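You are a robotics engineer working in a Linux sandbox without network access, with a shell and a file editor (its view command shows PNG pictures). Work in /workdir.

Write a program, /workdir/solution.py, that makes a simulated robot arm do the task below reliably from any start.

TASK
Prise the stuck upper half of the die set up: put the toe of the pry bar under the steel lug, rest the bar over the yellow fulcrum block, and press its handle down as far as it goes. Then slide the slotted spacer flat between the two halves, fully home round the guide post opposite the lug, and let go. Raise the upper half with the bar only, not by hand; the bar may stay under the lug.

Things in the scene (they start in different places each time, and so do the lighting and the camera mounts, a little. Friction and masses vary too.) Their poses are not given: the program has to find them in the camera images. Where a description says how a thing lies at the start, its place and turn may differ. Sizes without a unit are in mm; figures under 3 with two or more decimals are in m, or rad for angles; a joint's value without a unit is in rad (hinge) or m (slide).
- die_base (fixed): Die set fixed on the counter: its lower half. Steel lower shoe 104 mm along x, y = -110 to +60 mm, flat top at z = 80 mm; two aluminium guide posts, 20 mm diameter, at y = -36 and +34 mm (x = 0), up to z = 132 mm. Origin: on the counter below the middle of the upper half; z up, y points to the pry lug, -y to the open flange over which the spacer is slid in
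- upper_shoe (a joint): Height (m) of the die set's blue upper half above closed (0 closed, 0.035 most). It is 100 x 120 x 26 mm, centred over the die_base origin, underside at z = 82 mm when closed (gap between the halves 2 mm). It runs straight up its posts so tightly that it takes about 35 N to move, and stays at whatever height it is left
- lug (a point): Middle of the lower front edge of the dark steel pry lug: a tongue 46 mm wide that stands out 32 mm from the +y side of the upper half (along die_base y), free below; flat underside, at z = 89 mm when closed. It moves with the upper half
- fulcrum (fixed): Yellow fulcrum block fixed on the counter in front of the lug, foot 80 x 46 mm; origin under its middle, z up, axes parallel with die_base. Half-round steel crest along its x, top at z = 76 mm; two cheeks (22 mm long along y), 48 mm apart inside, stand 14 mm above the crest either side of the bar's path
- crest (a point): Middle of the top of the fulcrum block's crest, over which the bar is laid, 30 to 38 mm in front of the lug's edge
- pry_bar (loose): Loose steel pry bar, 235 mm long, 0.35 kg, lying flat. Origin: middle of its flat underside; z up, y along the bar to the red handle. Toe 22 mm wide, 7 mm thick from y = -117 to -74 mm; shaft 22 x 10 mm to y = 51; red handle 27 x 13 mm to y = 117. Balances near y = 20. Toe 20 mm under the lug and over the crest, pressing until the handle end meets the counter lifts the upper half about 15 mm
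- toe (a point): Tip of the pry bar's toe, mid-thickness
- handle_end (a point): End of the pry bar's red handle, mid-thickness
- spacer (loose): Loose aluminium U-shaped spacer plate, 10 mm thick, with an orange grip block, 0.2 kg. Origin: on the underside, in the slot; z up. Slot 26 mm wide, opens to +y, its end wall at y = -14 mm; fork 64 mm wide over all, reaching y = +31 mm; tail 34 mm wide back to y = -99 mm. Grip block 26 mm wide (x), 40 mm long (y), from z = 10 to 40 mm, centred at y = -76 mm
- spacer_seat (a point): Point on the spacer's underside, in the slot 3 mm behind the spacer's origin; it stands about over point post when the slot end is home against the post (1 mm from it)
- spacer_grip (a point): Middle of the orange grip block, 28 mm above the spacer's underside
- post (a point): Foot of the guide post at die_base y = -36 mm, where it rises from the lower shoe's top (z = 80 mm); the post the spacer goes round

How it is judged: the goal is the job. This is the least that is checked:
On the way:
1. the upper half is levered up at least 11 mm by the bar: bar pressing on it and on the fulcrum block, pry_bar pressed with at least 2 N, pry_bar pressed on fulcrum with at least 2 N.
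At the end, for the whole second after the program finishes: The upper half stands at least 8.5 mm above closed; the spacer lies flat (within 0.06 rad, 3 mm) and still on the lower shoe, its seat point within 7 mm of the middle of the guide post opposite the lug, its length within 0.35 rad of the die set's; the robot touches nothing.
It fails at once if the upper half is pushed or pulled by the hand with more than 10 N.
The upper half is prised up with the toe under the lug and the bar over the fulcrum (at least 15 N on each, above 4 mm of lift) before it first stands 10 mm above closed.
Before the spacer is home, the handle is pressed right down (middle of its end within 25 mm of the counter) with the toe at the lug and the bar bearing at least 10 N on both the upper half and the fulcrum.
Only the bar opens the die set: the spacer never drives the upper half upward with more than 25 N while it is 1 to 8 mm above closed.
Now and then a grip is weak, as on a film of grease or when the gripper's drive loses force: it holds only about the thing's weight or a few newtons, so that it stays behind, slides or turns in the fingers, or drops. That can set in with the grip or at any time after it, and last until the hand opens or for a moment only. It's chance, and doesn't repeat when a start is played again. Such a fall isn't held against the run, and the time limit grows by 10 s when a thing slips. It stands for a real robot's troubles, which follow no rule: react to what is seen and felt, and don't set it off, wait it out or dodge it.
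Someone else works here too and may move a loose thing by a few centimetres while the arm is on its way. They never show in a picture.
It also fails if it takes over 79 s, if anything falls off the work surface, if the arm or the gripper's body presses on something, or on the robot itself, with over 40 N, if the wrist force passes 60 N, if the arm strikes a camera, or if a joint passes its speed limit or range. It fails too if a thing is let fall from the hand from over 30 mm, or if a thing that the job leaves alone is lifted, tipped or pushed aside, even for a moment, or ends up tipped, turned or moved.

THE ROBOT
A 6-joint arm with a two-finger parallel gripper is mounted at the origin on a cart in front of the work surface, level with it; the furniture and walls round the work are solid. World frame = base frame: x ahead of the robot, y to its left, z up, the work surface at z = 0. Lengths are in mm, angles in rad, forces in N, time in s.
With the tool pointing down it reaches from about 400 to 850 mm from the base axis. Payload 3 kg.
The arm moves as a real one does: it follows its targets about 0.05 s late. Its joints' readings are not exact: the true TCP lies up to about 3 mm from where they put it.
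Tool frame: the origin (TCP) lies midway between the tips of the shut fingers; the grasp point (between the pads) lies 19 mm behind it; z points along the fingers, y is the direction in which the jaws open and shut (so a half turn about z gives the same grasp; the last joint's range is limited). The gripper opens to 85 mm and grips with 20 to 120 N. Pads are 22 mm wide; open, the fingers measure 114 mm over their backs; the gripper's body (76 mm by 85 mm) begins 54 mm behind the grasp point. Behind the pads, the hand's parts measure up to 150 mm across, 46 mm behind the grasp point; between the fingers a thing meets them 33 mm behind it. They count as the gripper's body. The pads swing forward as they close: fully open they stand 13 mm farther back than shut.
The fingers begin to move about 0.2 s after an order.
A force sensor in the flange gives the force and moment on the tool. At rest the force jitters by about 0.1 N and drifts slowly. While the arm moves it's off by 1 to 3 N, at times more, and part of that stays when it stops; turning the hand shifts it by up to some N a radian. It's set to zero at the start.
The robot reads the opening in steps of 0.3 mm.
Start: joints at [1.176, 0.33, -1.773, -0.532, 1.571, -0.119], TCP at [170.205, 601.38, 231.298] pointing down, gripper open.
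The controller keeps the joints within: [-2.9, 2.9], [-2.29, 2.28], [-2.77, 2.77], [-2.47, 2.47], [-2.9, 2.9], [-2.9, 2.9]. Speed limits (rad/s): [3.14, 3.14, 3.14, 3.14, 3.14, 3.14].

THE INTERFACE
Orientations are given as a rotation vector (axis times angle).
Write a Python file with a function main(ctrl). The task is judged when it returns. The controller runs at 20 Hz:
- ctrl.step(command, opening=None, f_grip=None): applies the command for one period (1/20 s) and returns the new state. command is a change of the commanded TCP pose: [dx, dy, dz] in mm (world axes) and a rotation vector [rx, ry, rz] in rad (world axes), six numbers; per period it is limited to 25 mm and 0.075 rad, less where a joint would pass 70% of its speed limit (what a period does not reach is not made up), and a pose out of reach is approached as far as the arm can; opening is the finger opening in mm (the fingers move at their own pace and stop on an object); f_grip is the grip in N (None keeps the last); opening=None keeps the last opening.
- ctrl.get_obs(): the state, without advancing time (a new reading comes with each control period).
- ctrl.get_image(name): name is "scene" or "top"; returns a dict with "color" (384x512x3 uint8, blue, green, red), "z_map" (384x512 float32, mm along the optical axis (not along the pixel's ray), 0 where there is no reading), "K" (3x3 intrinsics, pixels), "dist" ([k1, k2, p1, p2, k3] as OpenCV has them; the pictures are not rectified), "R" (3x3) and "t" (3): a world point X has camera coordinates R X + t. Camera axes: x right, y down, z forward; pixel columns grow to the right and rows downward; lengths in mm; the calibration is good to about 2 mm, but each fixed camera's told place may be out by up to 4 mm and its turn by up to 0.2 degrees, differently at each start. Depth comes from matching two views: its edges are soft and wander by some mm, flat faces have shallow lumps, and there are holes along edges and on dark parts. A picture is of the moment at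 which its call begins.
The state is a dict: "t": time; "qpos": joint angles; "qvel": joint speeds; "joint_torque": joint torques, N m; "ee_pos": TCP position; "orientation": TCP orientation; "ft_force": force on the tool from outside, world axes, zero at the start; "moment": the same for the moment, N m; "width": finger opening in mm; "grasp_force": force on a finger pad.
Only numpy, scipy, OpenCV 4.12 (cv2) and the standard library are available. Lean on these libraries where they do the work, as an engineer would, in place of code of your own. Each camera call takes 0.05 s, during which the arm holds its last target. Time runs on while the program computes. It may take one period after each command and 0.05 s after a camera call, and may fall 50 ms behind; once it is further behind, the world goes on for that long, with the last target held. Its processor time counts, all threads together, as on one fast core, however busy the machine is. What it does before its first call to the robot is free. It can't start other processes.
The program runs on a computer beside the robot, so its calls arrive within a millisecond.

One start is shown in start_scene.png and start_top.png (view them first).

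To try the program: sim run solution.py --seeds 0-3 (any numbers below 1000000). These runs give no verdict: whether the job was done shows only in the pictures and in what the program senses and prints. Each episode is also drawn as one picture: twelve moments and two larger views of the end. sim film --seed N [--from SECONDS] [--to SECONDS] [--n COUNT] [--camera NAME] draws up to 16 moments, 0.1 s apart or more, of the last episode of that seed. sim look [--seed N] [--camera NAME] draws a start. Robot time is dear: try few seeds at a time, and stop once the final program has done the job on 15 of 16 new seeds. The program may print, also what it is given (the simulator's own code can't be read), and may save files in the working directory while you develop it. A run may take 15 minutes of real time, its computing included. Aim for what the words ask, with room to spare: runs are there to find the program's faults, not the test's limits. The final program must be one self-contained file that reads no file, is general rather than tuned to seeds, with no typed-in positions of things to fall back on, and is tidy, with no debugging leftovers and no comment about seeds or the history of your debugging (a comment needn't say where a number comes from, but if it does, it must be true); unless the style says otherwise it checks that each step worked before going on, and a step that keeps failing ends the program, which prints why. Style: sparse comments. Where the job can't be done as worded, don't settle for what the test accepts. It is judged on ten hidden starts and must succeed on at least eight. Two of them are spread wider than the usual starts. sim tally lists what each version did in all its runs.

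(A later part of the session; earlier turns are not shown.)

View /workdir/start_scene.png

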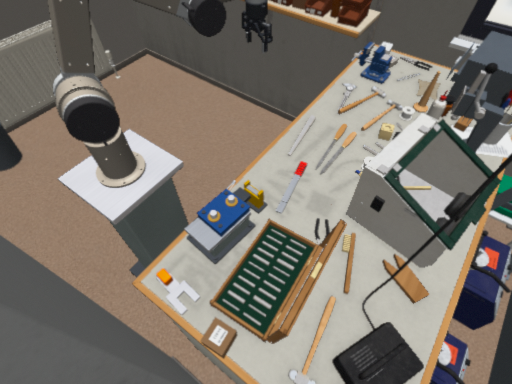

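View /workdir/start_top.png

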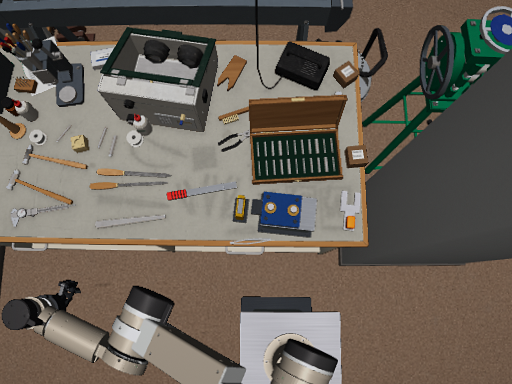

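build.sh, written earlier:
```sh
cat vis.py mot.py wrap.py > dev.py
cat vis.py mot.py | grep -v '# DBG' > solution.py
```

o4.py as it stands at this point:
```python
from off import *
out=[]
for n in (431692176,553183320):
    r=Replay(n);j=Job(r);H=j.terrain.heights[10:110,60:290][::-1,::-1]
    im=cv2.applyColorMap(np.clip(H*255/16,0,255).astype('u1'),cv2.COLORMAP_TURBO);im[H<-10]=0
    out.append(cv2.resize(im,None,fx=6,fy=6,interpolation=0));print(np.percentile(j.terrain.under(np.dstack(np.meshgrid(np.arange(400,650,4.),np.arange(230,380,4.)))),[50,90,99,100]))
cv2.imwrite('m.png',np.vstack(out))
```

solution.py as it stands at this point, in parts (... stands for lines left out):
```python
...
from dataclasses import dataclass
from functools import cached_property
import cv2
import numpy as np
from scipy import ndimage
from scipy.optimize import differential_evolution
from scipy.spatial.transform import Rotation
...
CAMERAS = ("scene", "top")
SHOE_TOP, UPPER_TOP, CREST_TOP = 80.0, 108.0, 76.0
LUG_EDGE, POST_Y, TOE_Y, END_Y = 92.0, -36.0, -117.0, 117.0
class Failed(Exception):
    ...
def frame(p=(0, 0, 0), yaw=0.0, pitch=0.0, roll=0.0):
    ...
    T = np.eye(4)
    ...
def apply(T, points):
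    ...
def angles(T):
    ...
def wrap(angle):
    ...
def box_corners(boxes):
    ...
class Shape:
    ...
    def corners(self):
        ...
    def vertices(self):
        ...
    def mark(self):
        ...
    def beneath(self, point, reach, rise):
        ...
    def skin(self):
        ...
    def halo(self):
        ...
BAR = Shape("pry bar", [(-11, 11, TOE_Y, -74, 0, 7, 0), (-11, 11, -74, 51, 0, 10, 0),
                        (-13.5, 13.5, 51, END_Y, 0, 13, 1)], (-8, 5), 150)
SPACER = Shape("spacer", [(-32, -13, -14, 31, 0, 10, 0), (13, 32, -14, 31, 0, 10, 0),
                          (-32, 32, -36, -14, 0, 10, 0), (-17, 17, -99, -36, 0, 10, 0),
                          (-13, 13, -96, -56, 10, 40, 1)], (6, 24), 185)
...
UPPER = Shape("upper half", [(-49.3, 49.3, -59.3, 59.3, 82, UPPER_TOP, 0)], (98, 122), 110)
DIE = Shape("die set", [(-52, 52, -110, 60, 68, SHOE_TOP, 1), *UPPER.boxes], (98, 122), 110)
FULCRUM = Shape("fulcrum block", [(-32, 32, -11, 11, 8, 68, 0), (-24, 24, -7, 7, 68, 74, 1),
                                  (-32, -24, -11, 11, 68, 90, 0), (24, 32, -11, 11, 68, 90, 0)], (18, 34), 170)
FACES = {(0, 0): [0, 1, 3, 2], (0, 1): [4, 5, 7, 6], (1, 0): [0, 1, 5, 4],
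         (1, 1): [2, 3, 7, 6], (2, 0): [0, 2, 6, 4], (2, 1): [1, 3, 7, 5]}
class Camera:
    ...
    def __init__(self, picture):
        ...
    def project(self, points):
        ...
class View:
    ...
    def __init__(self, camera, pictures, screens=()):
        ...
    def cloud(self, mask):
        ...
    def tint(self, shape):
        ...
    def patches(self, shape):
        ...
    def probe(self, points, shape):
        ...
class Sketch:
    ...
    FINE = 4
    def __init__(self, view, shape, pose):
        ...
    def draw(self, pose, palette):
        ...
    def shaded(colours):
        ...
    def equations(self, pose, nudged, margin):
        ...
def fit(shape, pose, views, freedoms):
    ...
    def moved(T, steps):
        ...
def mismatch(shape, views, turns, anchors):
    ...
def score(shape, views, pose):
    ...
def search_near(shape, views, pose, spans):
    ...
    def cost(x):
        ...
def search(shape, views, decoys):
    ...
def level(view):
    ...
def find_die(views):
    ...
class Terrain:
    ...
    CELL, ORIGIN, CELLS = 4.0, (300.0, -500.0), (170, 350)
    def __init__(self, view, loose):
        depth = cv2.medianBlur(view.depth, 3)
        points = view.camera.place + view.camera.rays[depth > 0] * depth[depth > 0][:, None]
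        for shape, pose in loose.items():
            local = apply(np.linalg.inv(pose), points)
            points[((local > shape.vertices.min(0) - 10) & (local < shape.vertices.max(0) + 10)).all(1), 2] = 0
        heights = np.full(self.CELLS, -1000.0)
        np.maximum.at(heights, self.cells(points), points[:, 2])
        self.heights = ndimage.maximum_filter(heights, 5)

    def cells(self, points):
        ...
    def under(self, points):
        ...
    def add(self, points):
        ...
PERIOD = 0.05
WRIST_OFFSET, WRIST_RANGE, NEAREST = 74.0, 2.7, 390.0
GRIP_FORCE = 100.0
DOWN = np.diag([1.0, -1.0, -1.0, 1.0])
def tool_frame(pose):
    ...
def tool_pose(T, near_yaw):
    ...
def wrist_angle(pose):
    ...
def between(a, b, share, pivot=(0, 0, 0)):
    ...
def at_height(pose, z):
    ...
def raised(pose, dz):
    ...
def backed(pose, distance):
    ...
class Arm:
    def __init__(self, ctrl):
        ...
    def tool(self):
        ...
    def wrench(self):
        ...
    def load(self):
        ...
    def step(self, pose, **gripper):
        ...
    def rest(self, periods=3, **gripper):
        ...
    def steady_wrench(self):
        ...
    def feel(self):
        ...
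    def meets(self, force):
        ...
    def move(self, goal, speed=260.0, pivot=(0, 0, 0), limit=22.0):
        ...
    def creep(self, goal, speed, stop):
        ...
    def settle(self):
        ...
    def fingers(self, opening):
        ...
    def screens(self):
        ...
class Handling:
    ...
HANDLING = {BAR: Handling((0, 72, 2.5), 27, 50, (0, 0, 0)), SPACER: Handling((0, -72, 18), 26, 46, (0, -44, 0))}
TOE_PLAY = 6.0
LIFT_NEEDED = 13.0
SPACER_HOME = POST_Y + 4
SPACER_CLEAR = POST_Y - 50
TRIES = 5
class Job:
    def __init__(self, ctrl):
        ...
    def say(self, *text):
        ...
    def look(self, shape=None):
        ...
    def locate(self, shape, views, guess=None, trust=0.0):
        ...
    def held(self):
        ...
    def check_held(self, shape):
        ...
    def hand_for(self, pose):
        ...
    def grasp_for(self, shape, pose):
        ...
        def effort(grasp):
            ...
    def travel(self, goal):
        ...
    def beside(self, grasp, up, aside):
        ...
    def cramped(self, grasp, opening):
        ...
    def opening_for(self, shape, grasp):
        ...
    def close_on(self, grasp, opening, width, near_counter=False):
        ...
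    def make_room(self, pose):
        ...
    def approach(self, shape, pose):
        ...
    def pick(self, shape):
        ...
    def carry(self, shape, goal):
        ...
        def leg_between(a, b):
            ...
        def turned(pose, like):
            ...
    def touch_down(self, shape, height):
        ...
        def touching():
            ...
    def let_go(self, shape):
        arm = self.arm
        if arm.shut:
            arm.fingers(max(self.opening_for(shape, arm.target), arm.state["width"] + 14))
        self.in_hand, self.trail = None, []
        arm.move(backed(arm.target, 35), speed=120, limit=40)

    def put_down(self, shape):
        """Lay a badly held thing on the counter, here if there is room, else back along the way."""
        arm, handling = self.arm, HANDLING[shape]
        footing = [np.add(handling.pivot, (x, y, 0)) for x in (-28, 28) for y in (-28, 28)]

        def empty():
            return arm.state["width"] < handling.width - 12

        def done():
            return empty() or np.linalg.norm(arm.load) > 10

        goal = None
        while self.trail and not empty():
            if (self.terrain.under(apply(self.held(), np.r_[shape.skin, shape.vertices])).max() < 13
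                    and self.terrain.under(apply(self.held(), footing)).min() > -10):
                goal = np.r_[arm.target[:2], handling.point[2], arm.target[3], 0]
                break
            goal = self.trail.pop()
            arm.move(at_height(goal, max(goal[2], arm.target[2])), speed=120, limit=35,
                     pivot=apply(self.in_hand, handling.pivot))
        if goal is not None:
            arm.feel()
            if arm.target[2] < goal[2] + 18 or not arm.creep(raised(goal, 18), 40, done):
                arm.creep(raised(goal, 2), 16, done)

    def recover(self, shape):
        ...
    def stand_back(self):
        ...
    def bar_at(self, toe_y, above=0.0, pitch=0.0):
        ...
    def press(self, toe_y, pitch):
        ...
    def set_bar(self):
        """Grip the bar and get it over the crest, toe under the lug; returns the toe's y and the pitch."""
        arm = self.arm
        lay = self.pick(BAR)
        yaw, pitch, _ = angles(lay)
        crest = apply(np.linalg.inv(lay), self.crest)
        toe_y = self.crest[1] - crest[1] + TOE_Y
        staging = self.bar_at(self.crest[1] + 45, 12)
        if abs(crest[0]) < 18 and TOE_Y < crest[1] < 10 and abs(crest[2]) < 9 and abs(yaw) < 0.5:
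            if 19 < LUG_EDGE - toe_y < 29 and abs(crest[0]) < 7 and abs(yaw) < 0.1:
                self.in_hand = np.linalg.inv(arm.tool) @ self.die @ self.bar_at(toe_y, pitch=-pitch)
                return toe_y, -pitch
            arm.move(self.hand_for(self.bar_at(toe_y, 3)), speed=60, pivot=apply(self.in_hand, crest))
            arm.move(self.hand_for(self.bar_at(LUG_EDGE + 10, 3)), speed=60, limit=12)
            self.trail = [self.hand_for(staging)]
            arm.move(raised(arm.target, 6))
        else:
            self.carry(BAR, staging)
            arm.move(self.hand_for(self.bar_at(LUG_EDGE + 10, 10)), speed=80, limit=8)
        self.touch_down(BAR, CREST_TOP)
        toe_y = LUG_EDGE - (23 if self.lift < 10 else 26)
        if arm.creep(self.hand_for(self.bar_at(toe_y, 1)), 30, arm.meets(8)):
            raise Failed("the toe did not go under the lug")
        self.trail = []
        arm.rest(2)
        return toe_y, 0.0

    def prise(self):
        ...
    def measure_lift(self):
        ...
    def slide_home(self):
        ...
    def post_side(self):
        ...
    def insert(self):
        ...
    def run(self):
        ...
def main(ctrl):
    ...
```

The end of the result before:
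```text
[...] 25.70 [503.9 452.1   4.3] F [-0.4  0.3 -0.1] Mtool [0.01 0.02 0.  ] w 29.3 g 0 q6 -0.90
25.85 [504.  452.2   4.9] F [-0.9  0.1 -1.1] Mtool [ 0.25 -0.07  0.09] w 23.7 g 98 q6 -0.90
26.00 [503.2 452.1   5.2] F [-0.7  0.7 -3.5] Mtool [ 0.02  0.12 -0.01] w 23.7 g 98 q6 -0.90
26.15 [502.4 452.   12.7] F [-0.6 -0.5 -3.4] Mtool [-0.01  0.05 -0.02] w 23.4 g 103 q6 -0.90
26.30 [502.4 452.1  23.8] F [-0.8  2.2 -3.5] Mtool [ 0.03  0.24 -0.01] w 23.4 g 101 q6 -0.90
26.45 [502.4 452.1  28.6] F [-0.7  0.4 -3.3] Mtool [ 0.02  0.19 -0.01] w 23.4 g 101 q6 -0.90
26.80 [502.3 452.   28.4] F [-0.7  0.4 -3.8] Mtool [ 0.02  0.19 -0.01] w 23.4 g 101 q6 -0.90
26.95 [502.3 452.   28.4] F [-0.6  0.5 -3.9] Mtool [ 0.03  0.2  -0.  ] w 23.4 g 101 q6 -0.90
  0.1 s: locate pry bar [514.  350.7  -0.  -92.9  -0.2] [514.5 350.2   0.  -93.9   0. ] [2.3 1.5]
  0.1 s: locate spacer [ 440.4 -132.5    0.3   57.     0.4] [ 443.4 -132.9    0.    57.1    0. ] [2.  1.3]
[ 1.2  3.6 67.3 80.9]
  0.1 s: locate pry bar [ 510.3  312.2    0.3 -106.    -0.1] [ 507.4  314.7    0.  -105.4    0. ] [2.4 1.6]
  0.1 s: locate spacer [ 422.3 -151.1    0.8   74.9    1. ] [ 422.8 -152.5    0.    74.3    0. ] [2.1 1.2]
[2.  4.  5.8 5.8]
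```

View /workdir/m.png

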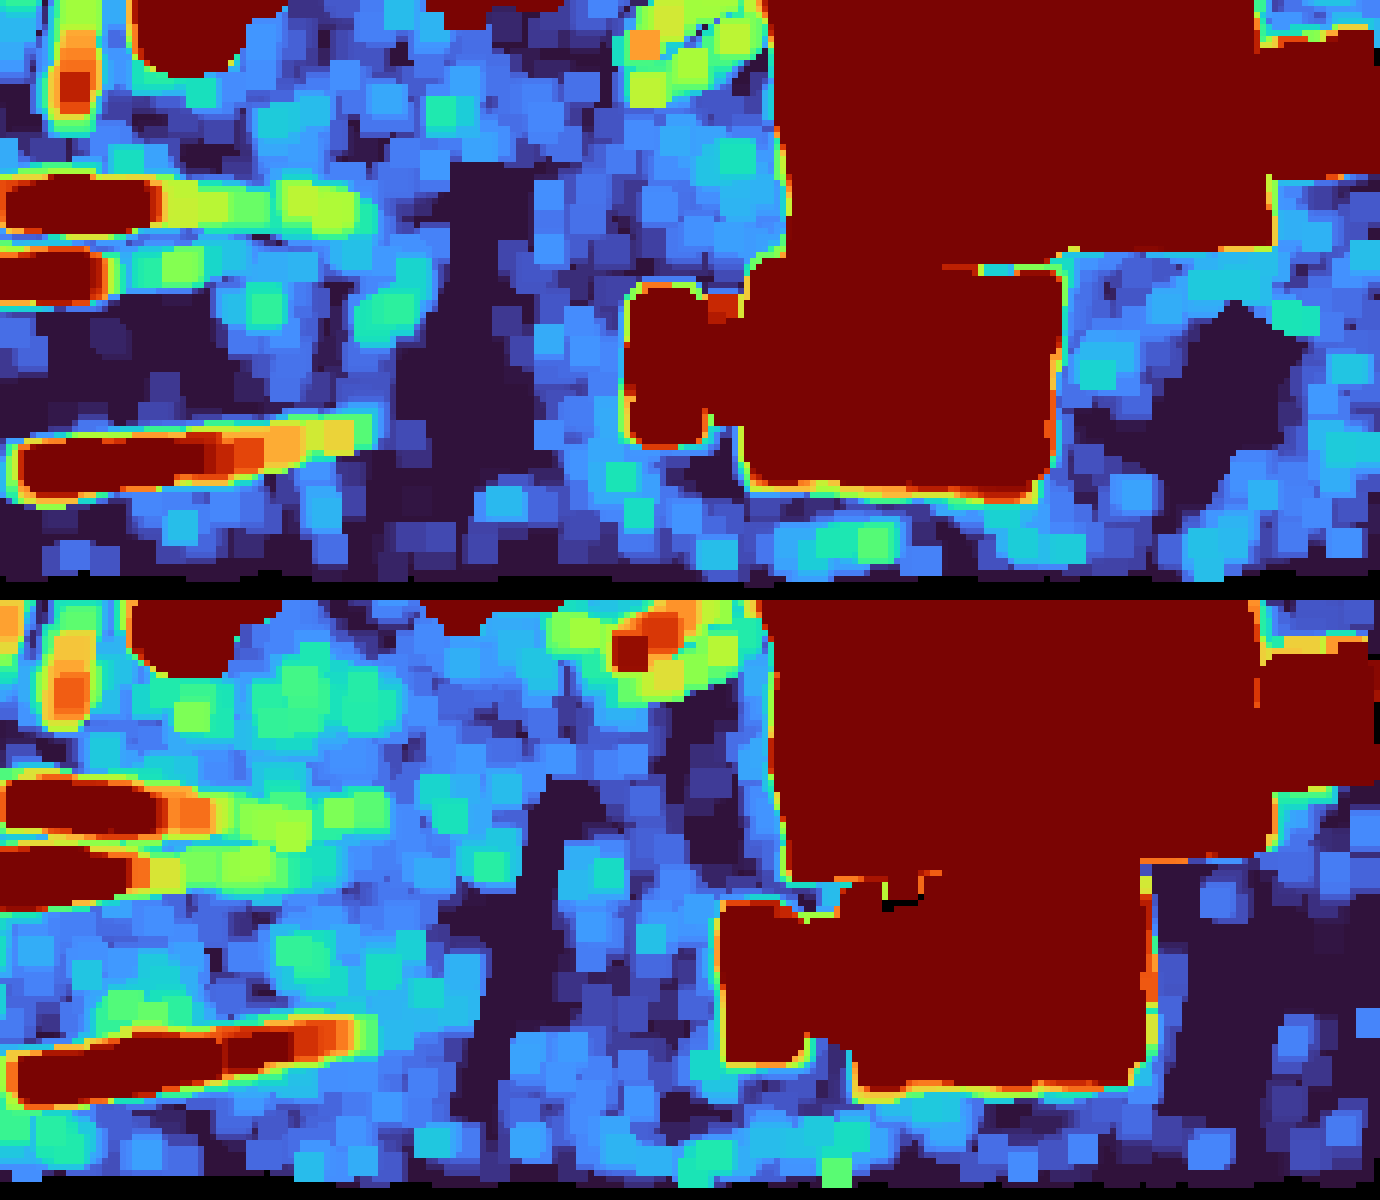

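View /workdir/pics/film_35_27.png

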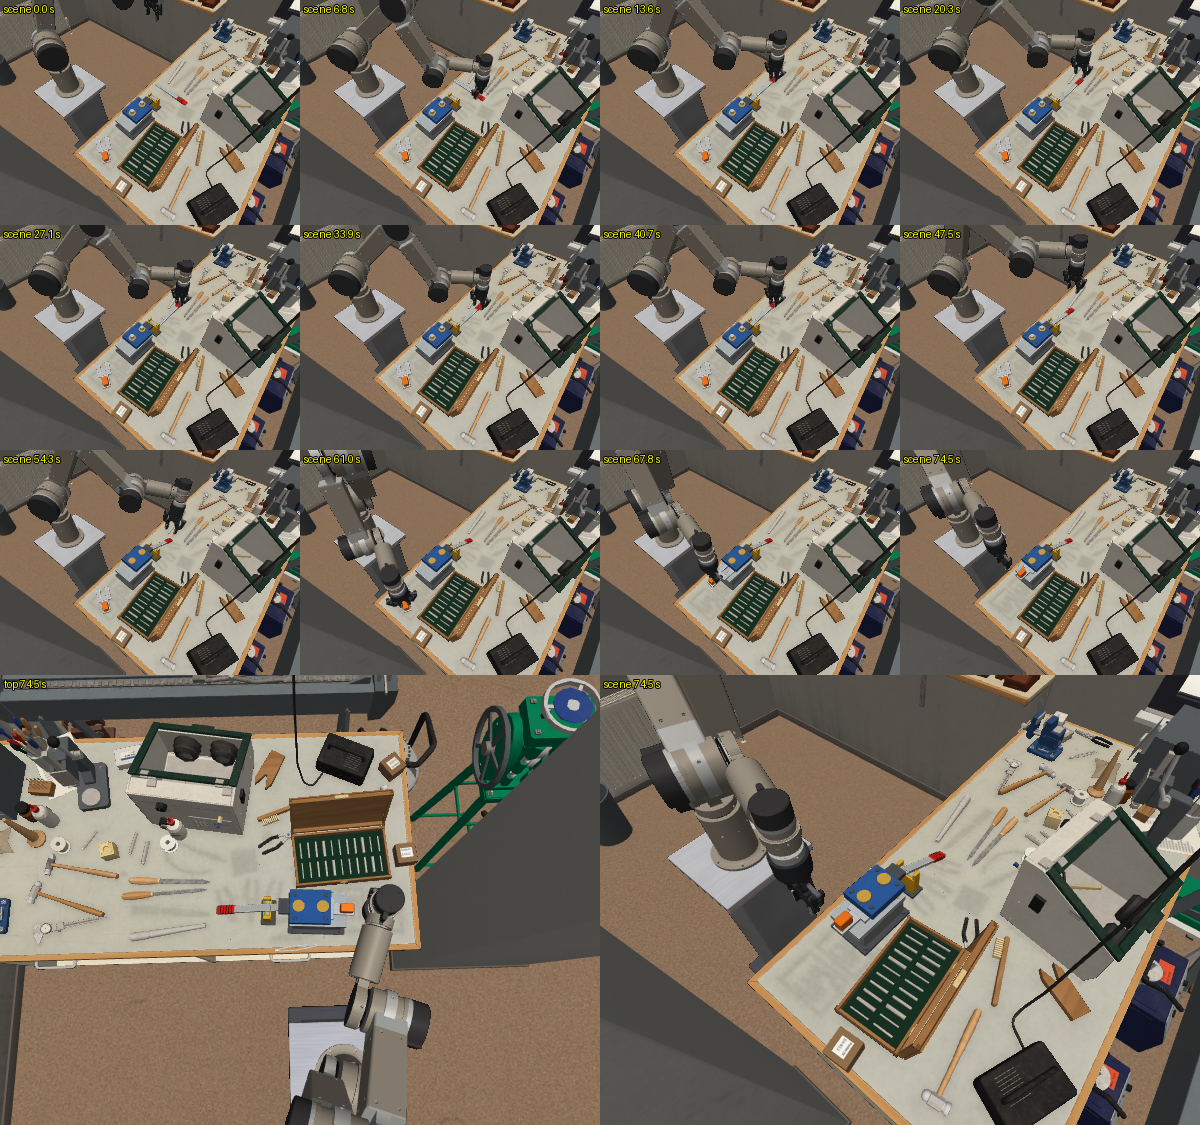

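```bash
cd /workdir; python3 - <<'E'
def rep(a,b):
    global s
    assert s.count(a)==1,(s.count(a),a)
    s=s.replace(a,b)
def block(a,b,new):
    global s
    i=s.index(a);j=s.index(b,i);s=s[:i]+new+s[j:]
s=open('mot.py').read()
rep('''        for shape, pose in loose.items():
''','''        # Thin tools hardly show in depth, so sharp edges on the counter count as low obstacles.
        edges = cv2.morphologyEx(view.colour, cv2.MORPH_GRADIENT, np.ones((2, 2))) / (view.colour + 20)
        points[(edges.max(2)[depth > 0] > 0.14) & (np.abs(points[:, 2]) < 14), 2] = 14
        for shape, pose in loose.items():
''')
block("    def put_down","        def empty",'''    def clear_spot(self, shape):
        """Tool pose close by, at the present height, from which the held thing can go down on bare counter."""
        pose, target = self.held(), self.arm.target
        body = apply(pose, np.r_[shape.skin, shape.vertices] * (1, 1, 0))
        if (self.terrain.under(body) > body[:, 2]).any():
            return None
        fingers = apply(self.arm.tool, [(0, y, 0) for y in (-36, -24, 24, 36)])
        footing = apply(pose, [np.add(HANDLING[shape].pivot, (x, y, 0)) for x in (-28, 28) for y in (-28, 28)])
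        shifts = [(x, y, 0) for x in range(-60, 61, 15) for y in range(-60, 61, 15)]
        for shift in sorted(shifts, key=np.linalg.norm):
            spot = target + (*shift, 0, 0)
            if (self.terrain.under(np.r_[body, fingers] + shift).max() < 13
                    and self.terrain.under(footing + shift).min() > -10
                    and not self.cramped(at_height(spot, HANDLING[shape].point[2]), HANDLING[shape].opening)):
                return spot
        return None

    def put_down(self, shape):
        """Lay a badly held thing on the counter, close by if there is room, else back along the way."""
        arm, handling = self.arm, HANDLING[shape]

''')
block("            if (self.terrain.under(apply(self.held(), np.r_","            goal = self.trail.pop()",'''            spot = self.clear_spot(shape)
            if spot is not None:
                arm.move(spot, speed=120, limit=35)
                goal = np.r_[spot[:2], handling.point[2], spot[3], 0]
                break
''')
rep("self.crest[1] + 45, 12","self.crest[1] + 40, 12")
open('mot.py','w').write(s)
E
sh build.sh; sed -i 's/(431692176,553183320)/(431692176,295880947,751581099)/' o4.py; python3 o4.py
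```

View /workdir/m.png

```text
  0.1 s: locate pry bar [514.  350.7  -0.  -92.9  -0.2] [514.5 350.2   0.  -93.9   0. ] [2.3 1.5]
  0.1 s: locate spacer [ 440.4 -132.5    0.3   57.     0.4] [ 443.4 -132.9    0.    57.1    0. ] [2.  1.3]
[ 1.2  3.6 67.3 80.9]
  0.1 s: locate pry bar [522.  252.6   0.1 -55.4  -1. ] [520.7 251.3   0.  -55.    0. ] [2.3 1.8]
  0.1 s: locate spacer [ 405.1 -194.1   -0.1   84.9   -0.7] [ 405.6 -193.     0.    84.2    0. ] [2.  1.2]
[1.6 3.5 4.4 5.9]
  0.1 s: locate pry bar [566.5 262.3   0.4 -84.2  -0.7] [566.8 263.1   0.  -84.9   0. ] [2.2 1.5]
  0.1 s: locate spacer [ 412.6 -217.8   -0.4   71.8    0.7] [ 415.1 -221.1    0.    71.5    0. ] [2.2 1.6]
[ 1.4  3.5 14.  14. ]
```

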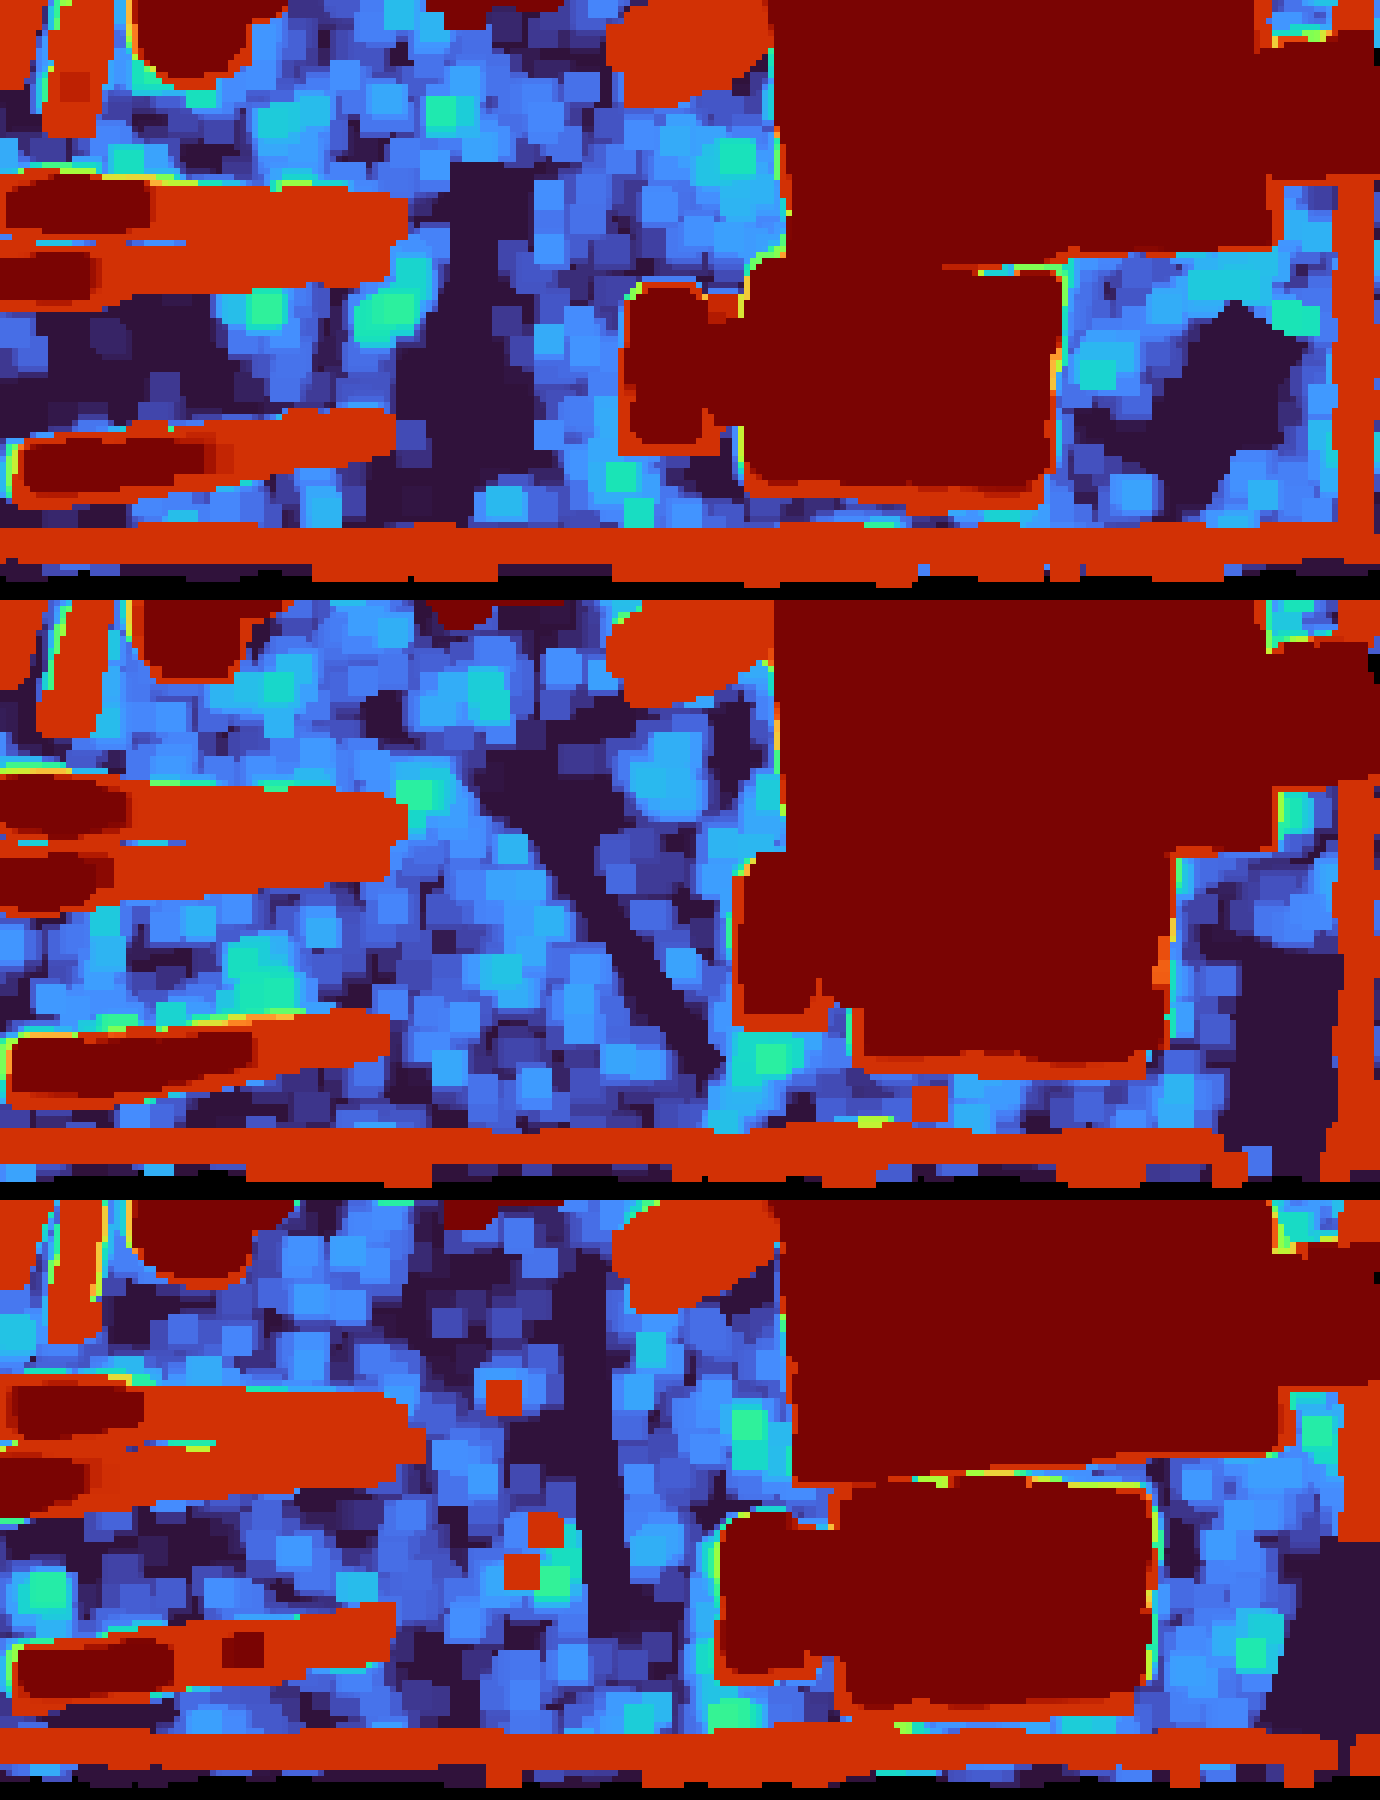

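```bash
cd /workdir; python3 - <<'E'
def rep(a,b):
    global s
    assert s.count(a)==1,(s.count(a),a)
    s=s.replace(a,b)
s=open('mot.py').read()
rep('''        points[(edges.max(2)[depth > 0] > 0.14) & (np.abs(points[:, 2]) < 14), 2] = 14
''','''        labels, _ = ndimage.label(edges.max(2) > 0.14, np.ones((3, 3)))
        tools = (labels > 0) & (np.bincount(labels.ravel())[labels] > 12)
        points[tools[depth > 0] & (np.abs(points[:, 2]) < 14), 2] = 14
''')
rep('''            spot = self.clear_spot(shape)
''','''            left_start = np.abs((arm.target - self.trail[0]) * (1, 1, 0, 100, 0)).max() > 5
            spot = self.clear_spot(shape) if left_start else None
''')
open('mot.py','w').write(s)
E
sh build.sh; python3 -m py_compile solution.py; grep -c DBG solution.py; sim run solution.py --seeds 100-103
```

```text
0
seed 100: ran (39.61 s, 0.36 s of it while the program computed)
  peaks (forces smoothed over 0.04 s; joint_speed as a share of its limit): {'wrist_N': 33.18, 'joint_speed': 0.41}
  printed:
     19.6 s: handle down, upper half up 19 mm
     38.0 s: spacer home, 0.9 mm from the post's middle and 0.00 rad off line
seed 101: ran (39.59 s, 0.39 s of it while the program computed)
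  peaks (forces smoothed over 0.04 s; joint_speed as a share of its limit): {'wrist_N': 33.43, 'joint_speed': 0.4}
  printed:
     19.6 s: handle down, upper half up 19 mm
     38.0 s: spacer home, 0.8 mm from the post's middle and 0.00 rad off line
seed 102: ran (42.26 s, 0.61 s of it while the program computed)
  peaks (forces smoothed over 0.04 s; joint_speed as a share of its limit): {'wrist_N': 32.82, 'joint_speed': 0.42}; upsets: ['pry_bar was moved 26 mm at 2.2 s']
  printed:
      3.5 s: the pry bar is not where it was
     20.7 s: handle down, upper half up 17 mm
     40.6 s: spacer home, 0.6 mm from the post's middle and 0.01 rad off line
seed 103: ran (40.53 s, 0.58 s of it while the program computed)
  peaks (forces smoothed over 0.04 s; joint_speed as a share of its limit): {'wrist_N': 29.07, 'joint_speed': 0.41}; upsets: ['pry_bar was moved 18 mm at 1.9 s']
  printed:
      3.4 s: the pry bar is not where it was
     20.6 s: handle down, upper half up 15 mm
     38.9 s: spacer home, 0.9 mm from the post's middle and 0.01 rad off line
seed 100 drawn, picture: /workdir/pics/film_39_100.png
seed 101 drawn, picture: /workdir/pics/film_39_101.png
seed 102 drawn, picture: /workdir/pics/film_39_102.png
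seed 103 drawn, picture: /workdir/pics/film_39_103.png
4 run
```

```bash
cd /workdir; sim run solution.py --seeds 104-107; sim film --seed 103 --from 15.5 --to 20 --n 4
```

View /workdir/pics/film_39_103.png

```text
seed 104: ran (41.13 s, 0.57 s of it while the program computed)
  peaks (forces smoothed over 0.04 s; joint_speed as a share of its limit): {'wrist_N': 32.58, 'joint_speed': 0.42}
  printed:
     20.8 s: handle down, upper half up 18 mm
     39.5 s: spacer home, 1.4 mm from the post's middle and 0.00 rad off line
seed 105: ran (61.68 s, 0.88 s of it while the program computed)
  peaks (forces smoothed over 0.04 s; joint_speed as a share of its limit): {'wrist_N': 38.02, 'joint_speed': 0.44}; upsets: ['pry_bar was moved 29 mm at 2.1 s']
  printed:
      3.3 s: the pry bar is not where it was
     11.1 s: try 1 with the pry bar failed: the pry bar has shifted in the fingers
     33.1 s: handle down, upper half up 16 mm
     36.1 s: shifting the spacer 12 mm from the die set
     60.1 s: spacer home, 0.9 mm from the post's middle and 0.03 rad off line
seed 106: ran (41.68 s, 0.38 s of it while the program computed)
  peaks (forces smoothed over 0.04 s; joint_speed as a share of its limit): {'wrist_N': 28.11, 'joint_speed': 0.45}
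  printed:
     21.2 s: handle down, upper half up 15 mm
     40.1 s: spacer home, 1.1 mm from the post's middle and -0.01 rad off line
seed 107: ran (41.08 s, 0.43 s of it while the program computed)
  peaks (forces smoothed over 0.04 s; joint_speed as a share of its limit): {'wrist_N': 27.74, 'joint_speed': 0.41}
  printed:
     20.9 s: handle down, upper half up 15 mm
     39.6 s: spacer home, 0.9 mm from the post's middle and 0.00 rad off line
seed 104 drawn, picture: /workdir/pics/film_43_104.png
seed 105 drawn, picture: /workdir/pics/film_43_105.png
seed 106 drawn, picture: /workdir/pics/film_43_106.png
seed 107 drawn, picture: /workdir/pics/film_43_107.png
4 run
picture: /workdir/pics/part_4_103.png
```

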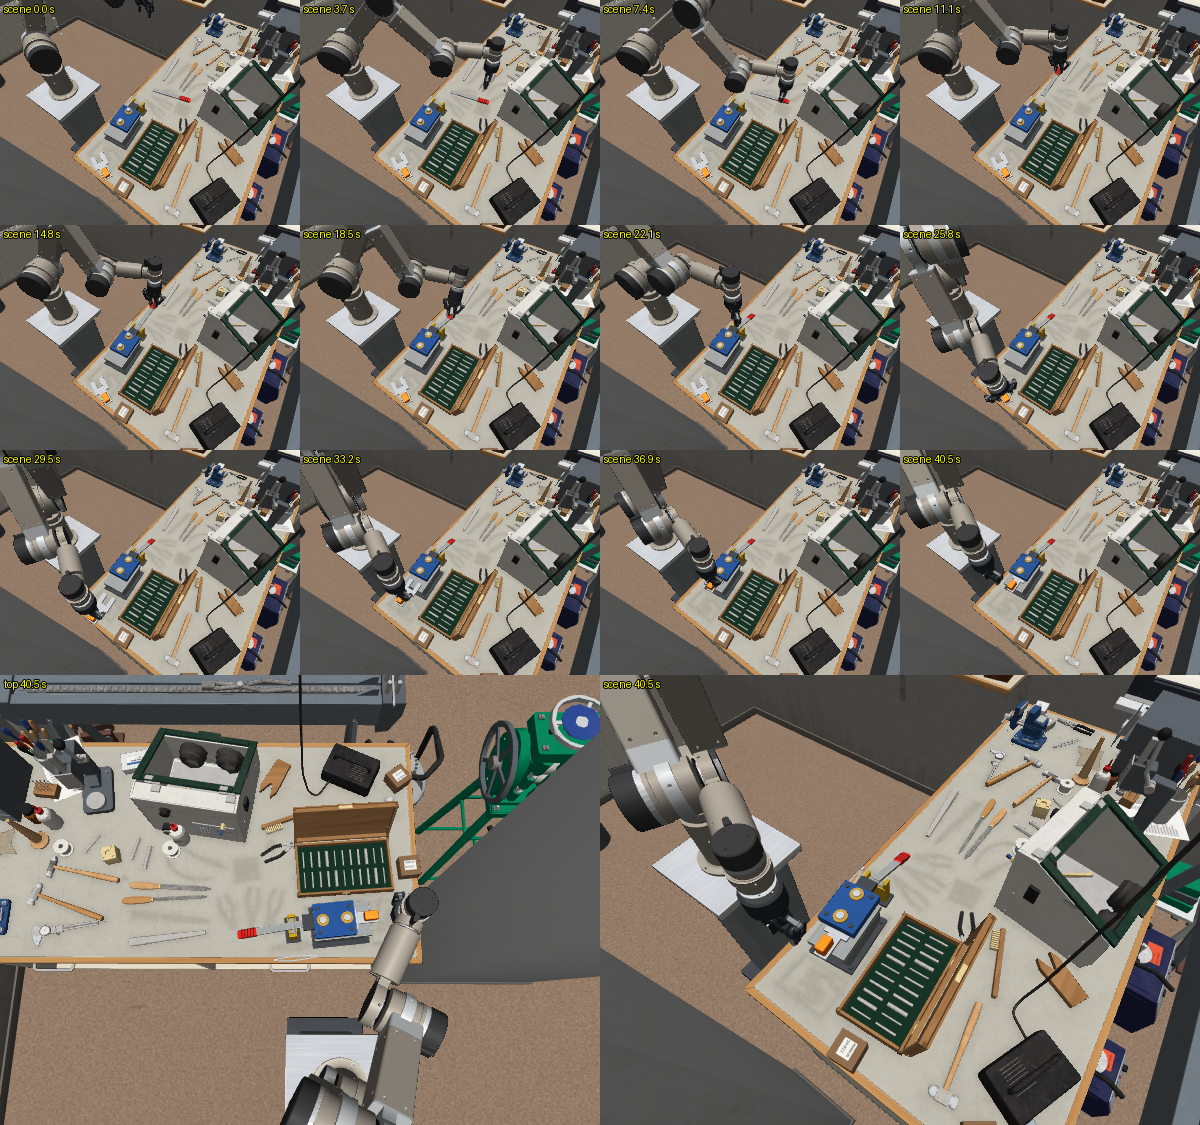

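```bash
cd /workdir; sim run solution.py --seeds 108-111; sim run solution.py --seeds 112-115
```

```text
seed 108: ran (41.99 s, 0.49 s of it while the program computed)
  peaks (forces smoothed over 0.04 s; joint_speed as a share of its limit): {'wrist_N': 32.36, 'joint_speed': 0.46}; upsets: ['pry_bar was moved 27 mm at 1.9 s']
  printed:
      3.5 s: the pry bar is not where it was
     21.4 s: handle down, upper half up 15 mm
     40.4 s: spacer home, 0.8 mm from the post's middle and 0.01 rad off line
seed 109: ran (42.53 s, 0.47 s of it while the program computed)
  peaks (forces smoothed over 0.04 s; joint_speed as a share of its limit): {'wrist_N': 34.93, 'joint_speed': 0.45}
  printed:
     22.1 s: handle down, upper half up 16 mm
     41.0 s: spacer home, 0.9 mm from the post's middle and 0.01 rad off line
seed 110: ran (40.39 s, 0.44 s of it while the program computed)
  peaks (forces smoothed over 0.04 s; joint_speed as a share of its limit): {'wrist_N': 33.23, 'joint_speed': 0.42}
  printed:
     20.4 s: handle down, upper half up 21 mm
     38.8 s: spacer home, 1.2 mm from the post's middle and -0.00 rad off line
seed 111: ran (38.28 s, 0.63 s of it while the program computed)
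  peaks (forces smoothed over 0.04 s; joint_speed as a share of its limit): {'wrist_N': 27.16, 'joint_speed': 0.55}
  printed:
     18.4 s: handle down, upper half up 15 mm
     36.7 s: spacer home, 0.5 mm from the post's middle and -0.00 rad off line
seed 108 drawn, picture: /workdir/pics/film_47_108.png
seed 109 drawn, picture: /workdir/pics/film_47_109.png
seed 110 drawn, picture: /workdir/pics/film_47_110.png
seed 111 drawn, picture: /workdir/pics/film_47_111.png
4 run
seed 112: ran (47.14 s, 0.39 s of it while the program computed)
  peaks (forces smoothed over 0.04 s; joint_speed as a share of its limit): {'wrist_N': 49.31, 'joint_speed': 0.44}
  printed:
      6.5 s: try 1 with the pry bar failed: the grip gave way
     27.9 s: handle down, upper half up 17 mm
     45.5 s: spacer home, 0.9 mm from the post's middle and 0.01 rad off line
seed 113: ran (48.58 s, 0.58 s of it while the program computed)
  peaks (forces smoothed over 0.04 s; joint_speed as a share of its limit): {'wrist_N': 35.87, 'joint_speed': 0.44}
  printed:
     20.3 s: handle down, upper half up 19 mm
     26.6 s: try 1 with the spacer failed: the grip gave way
     46.9 s: spacer home, 0.5 mm from the post's middle and 0.01 rad off line
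seed 114: ran (41.88 s, 0.28 s of it while the program computed)
  peaks (forces smoothed over 0.04 s; joint_speed as a share of its limit): {'wrist_N': 32.33, 'joint_speed': 0.42}
  printed:
     21.2 s: handle down, upper half up 18 mm
     40.3 s: spacer home, 0.7 mm from the post's middle and 0.00 rad off line
seed 115: ran (41.22 s, 0.42 s of it while the program computed)
  peaks (forces smoothed over 0.04 s; joint_speed as a share of its limit): {'wrist_N': 31.23, 'joint_speed': 0.44}
  printed:
     21.1 s: handle down, upper half up 16 mm
     39.6 s: spacer home, 1.0 mm from the post's middle and -0.01 rad off line
seed 112 drawn, picture: /workdir/pics/film_51_112.png
seed 113 drawn, picture: /workdir/pics/film_51_113.png
seed 114 drawn, picture: /workdir/pics/film_51_114.png
seed 115 drawn, picture: /workdir/pics/film_51_115.png
4 run
```

```bash
cd /workdir; sim film --seed 112 --from 5.9 --to 8.1 --n 12; python3 -c "
import cv2,numpy as np,glob
f=sorted(glob.glob('pics/film_*_1[01][0-9].png'),key=lambda s:s[-7:])
a=[cv2.resize(cv2.imread(i)[790:1020,760:1040],None,fx=1.7,fy=1.7,interpolation=cv2.INTER_CUBIC) for i in f]
for i,x in zip(f,a): cv2.putText(x,i[-7:-4],(5,25),0,.8,(0,255,255),2)
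cv2.imwrite('m2.png',np.vstack([np.hstack(a[i:i+4]) for i in range(0,16,4)]))"
```

View /workdir/pics/part_5_112.png

View /workdir/m2.png

```text
picture: /workdir/pics/part_5_112.png
```

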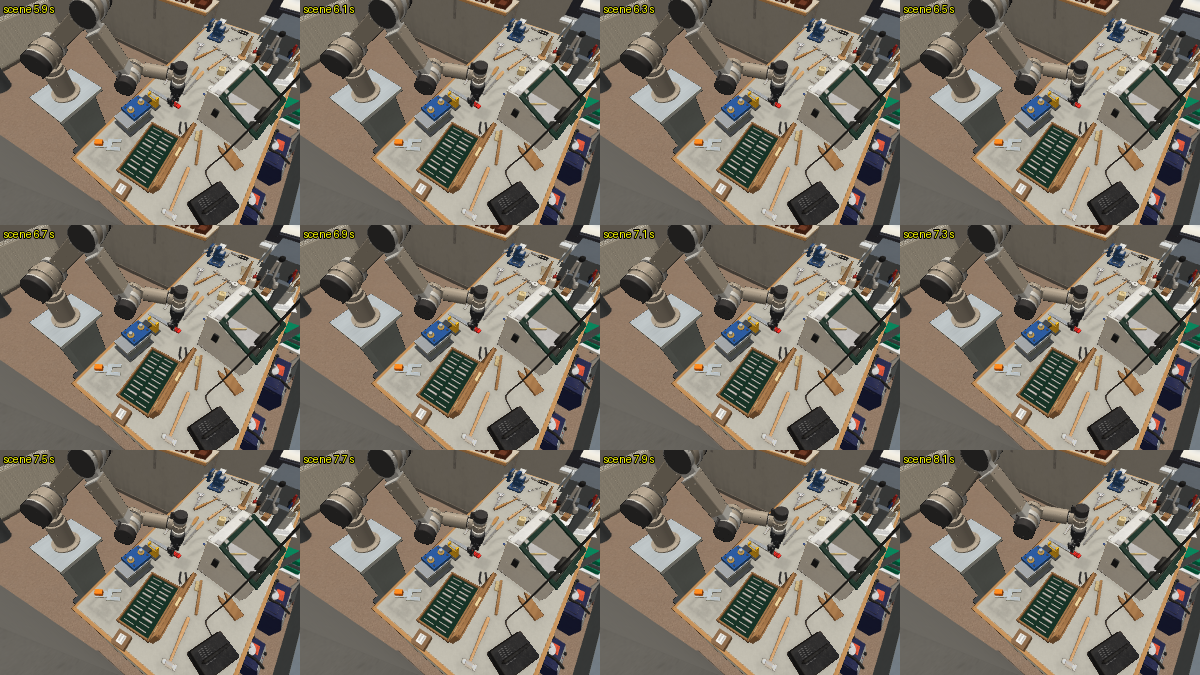

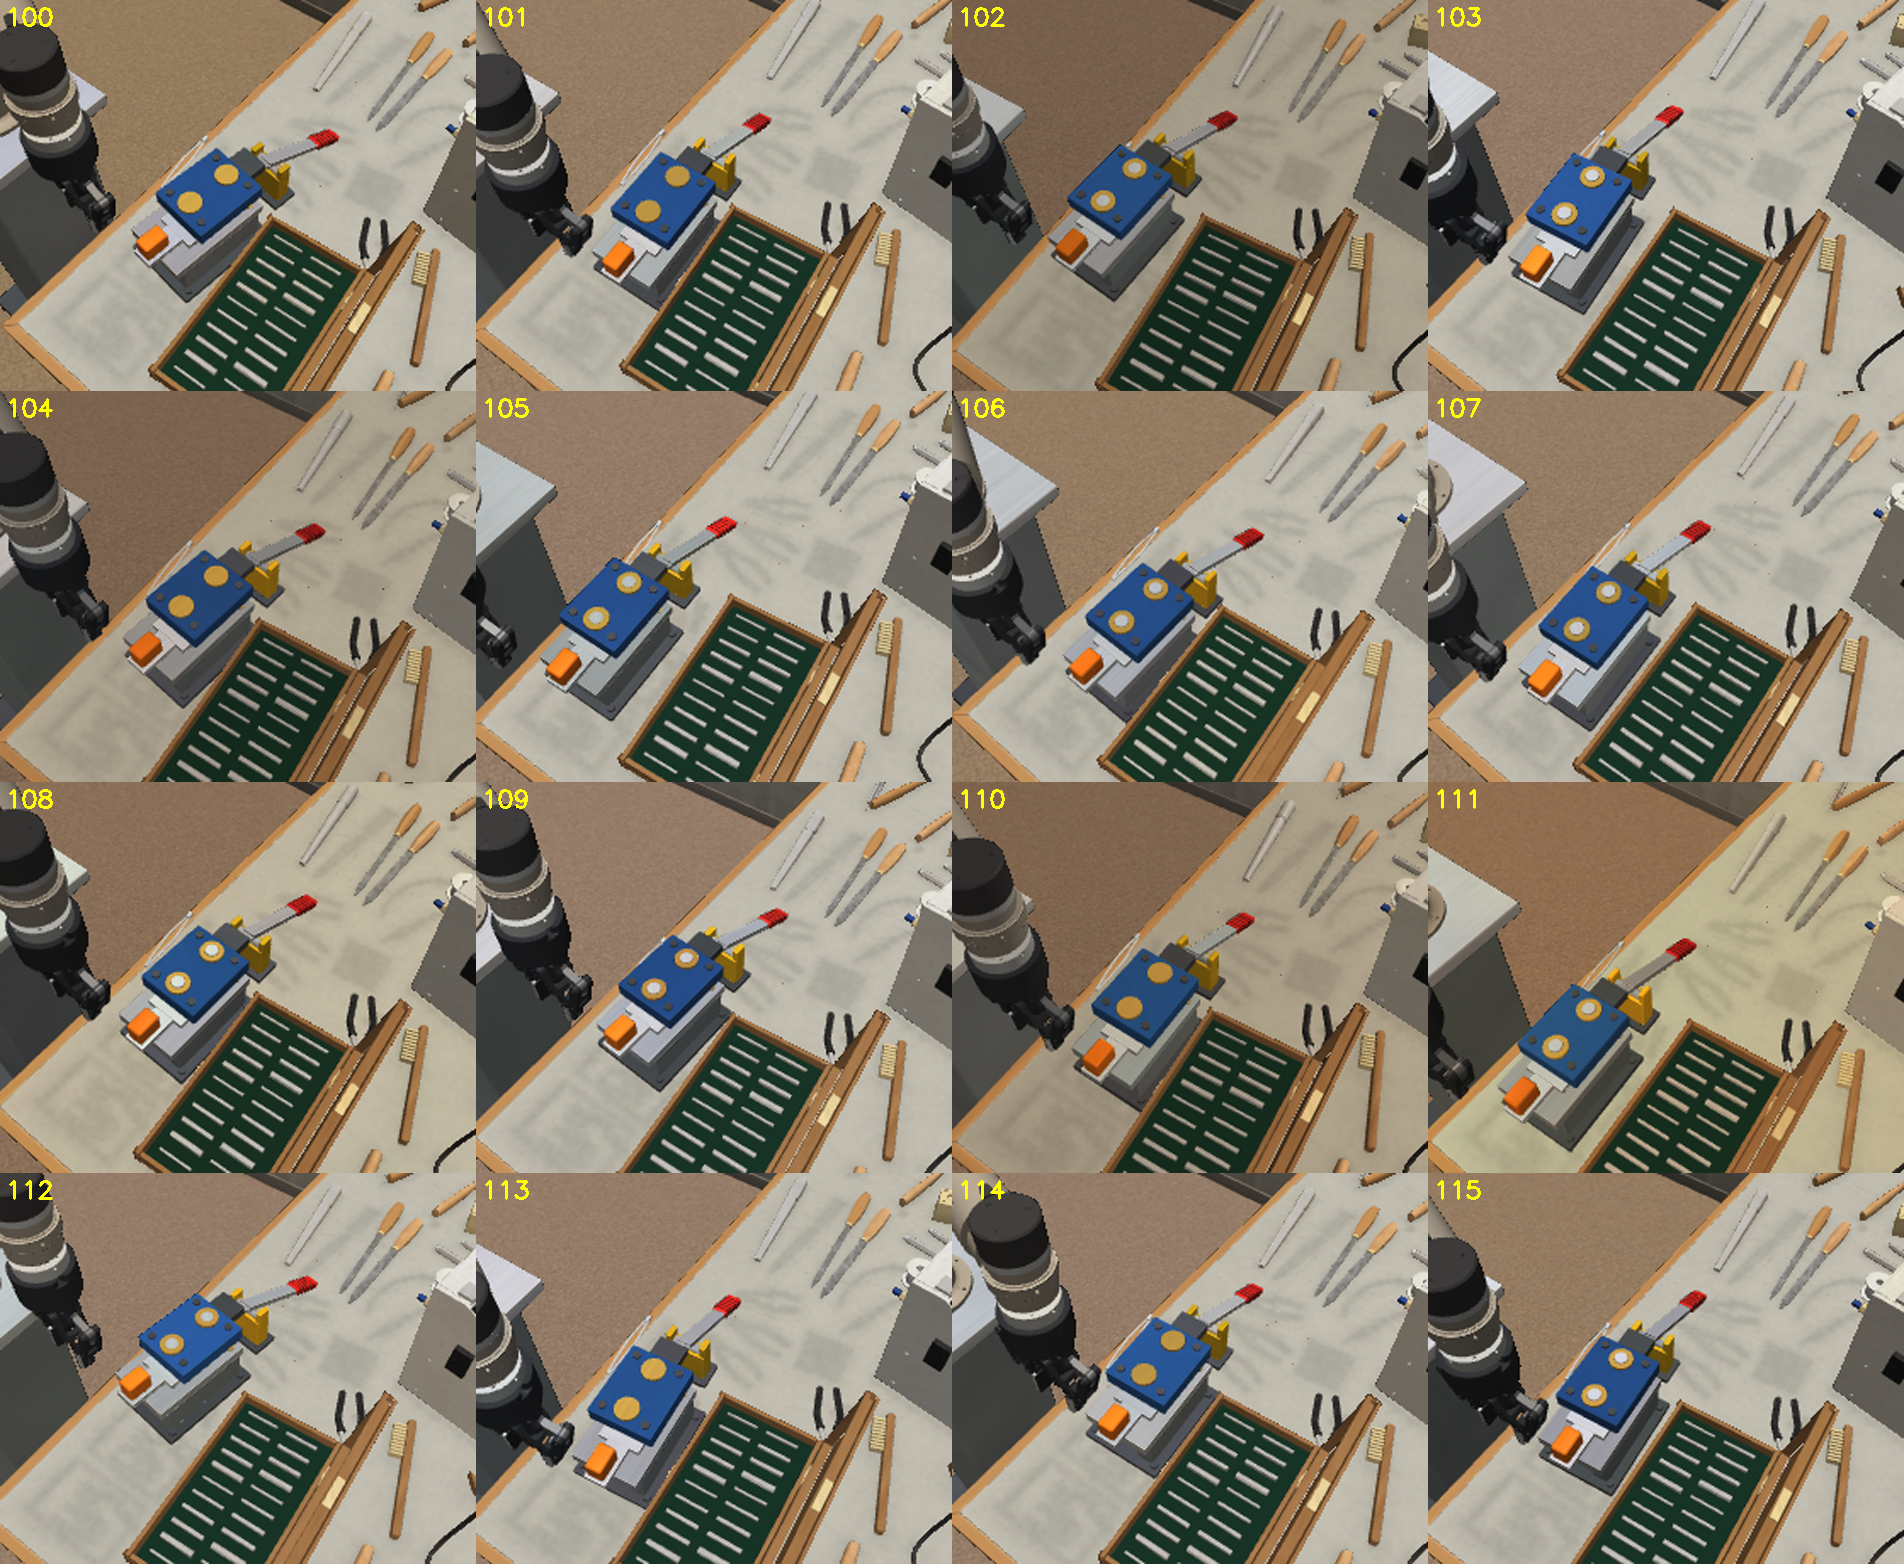

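```bash
cd /workdir; sim tally | tail -25 | cut -c1-200; grep -n "#" solution.py | cut -c1-140; grep -nE "open\(|pickle|seed" solution.py; wc -l solution.py; mkdir -p dev_files; mv inj* out_* o[1-4].py off.py tv*.py v.py v2.py lg.py im.py cap.py probe.py wrap.py dev.py vis.py mot.py build.sh m.png m2.png dev_files/; rm -rf data __pycache__; ls
```

```text
versions 1-11: 24 runs
version 12, inj_c.py: 1 runs, on seeds 2; peak wrist force 33 N, highest fall 1 mm
version 13, inj_b.py: 1 runs, on seeds 10; peak wrist force 33 N, highest fall 0 mm
version 14, inj_c.py: 1 runs, on seeds 20; peak wrist force 34 N, highest fall 0 mm
version 15, inj_a.py: 1 runs, on seeds 9; peak wrist force 38 N, highest fall 1 mm
version 16, inj_b.py: 1 runs, on seeds 11; peak wrist force 33 N, highest fall 13 mm
version 17, inj_d.py: 1 runs, on seeds 17; peak wrist force 33 N, highest fall 0 mm
version 18, inj_c.py: 1 runs, on seeds 24; peak wrist force 30 N, highest fall 1 mm
version 19, inj_a.py: 1 runs, on seeds 25; peak wrist force 31 N, highest fall 0 mm
version 20, inj_a.py: 1 runs, on seeds 26; peak wrist force 35 N, highest fall 0 mm
version 21, inj_a.py: 1 runs, on seeds 26; peak wrist force 32 N, highest fall 0 mm
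version 22, inj_b.py: 1 runs, on seeds 27; peak wrist force 38 N, highest fall 0 mm
version 23, solution.py as it stands: 16 runs, on seeds 100-115; peak wrist force 49 N, highest fall 0 mm
42:# ---------------------------------------------------------------- shapes
97:# The blue half is drawn a little under size, which fits its outline best.
106:# ---------------------------------------------------------------- vision
242:        # No single high-contrast edge should outvote the rest.
371:        # Thin tools hardly show in depth, so sharp edges on the counter count as low obstacles.
394:# ---------------------------------------------------------------- arm
541:# ---------------------------------------------------------------- job
575:        # Tool poses that lead back to where the held thing can be put down; empty while it is supported.
581:    # -- seeing
604:        # The outline fits are finer than the search, so they win unless plainly worse.
633:    # -- handling
701:            # Leave room for the pads to swing forward.
706:        # The pads give a little.
889:    # -- prising
902:        # Travel without load means a sliding grip; going on would put the handle into the fingers' linkage.
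971:    # -- the spacer
1009:            # It already lies on the flange: draw it back clear of the post.
304:                               polish=False, vectorized=True, updating="deferred", seed=0).x
1049 solution.py
dev_files
pics
solution.py
start_scene.png
start_top.png
```

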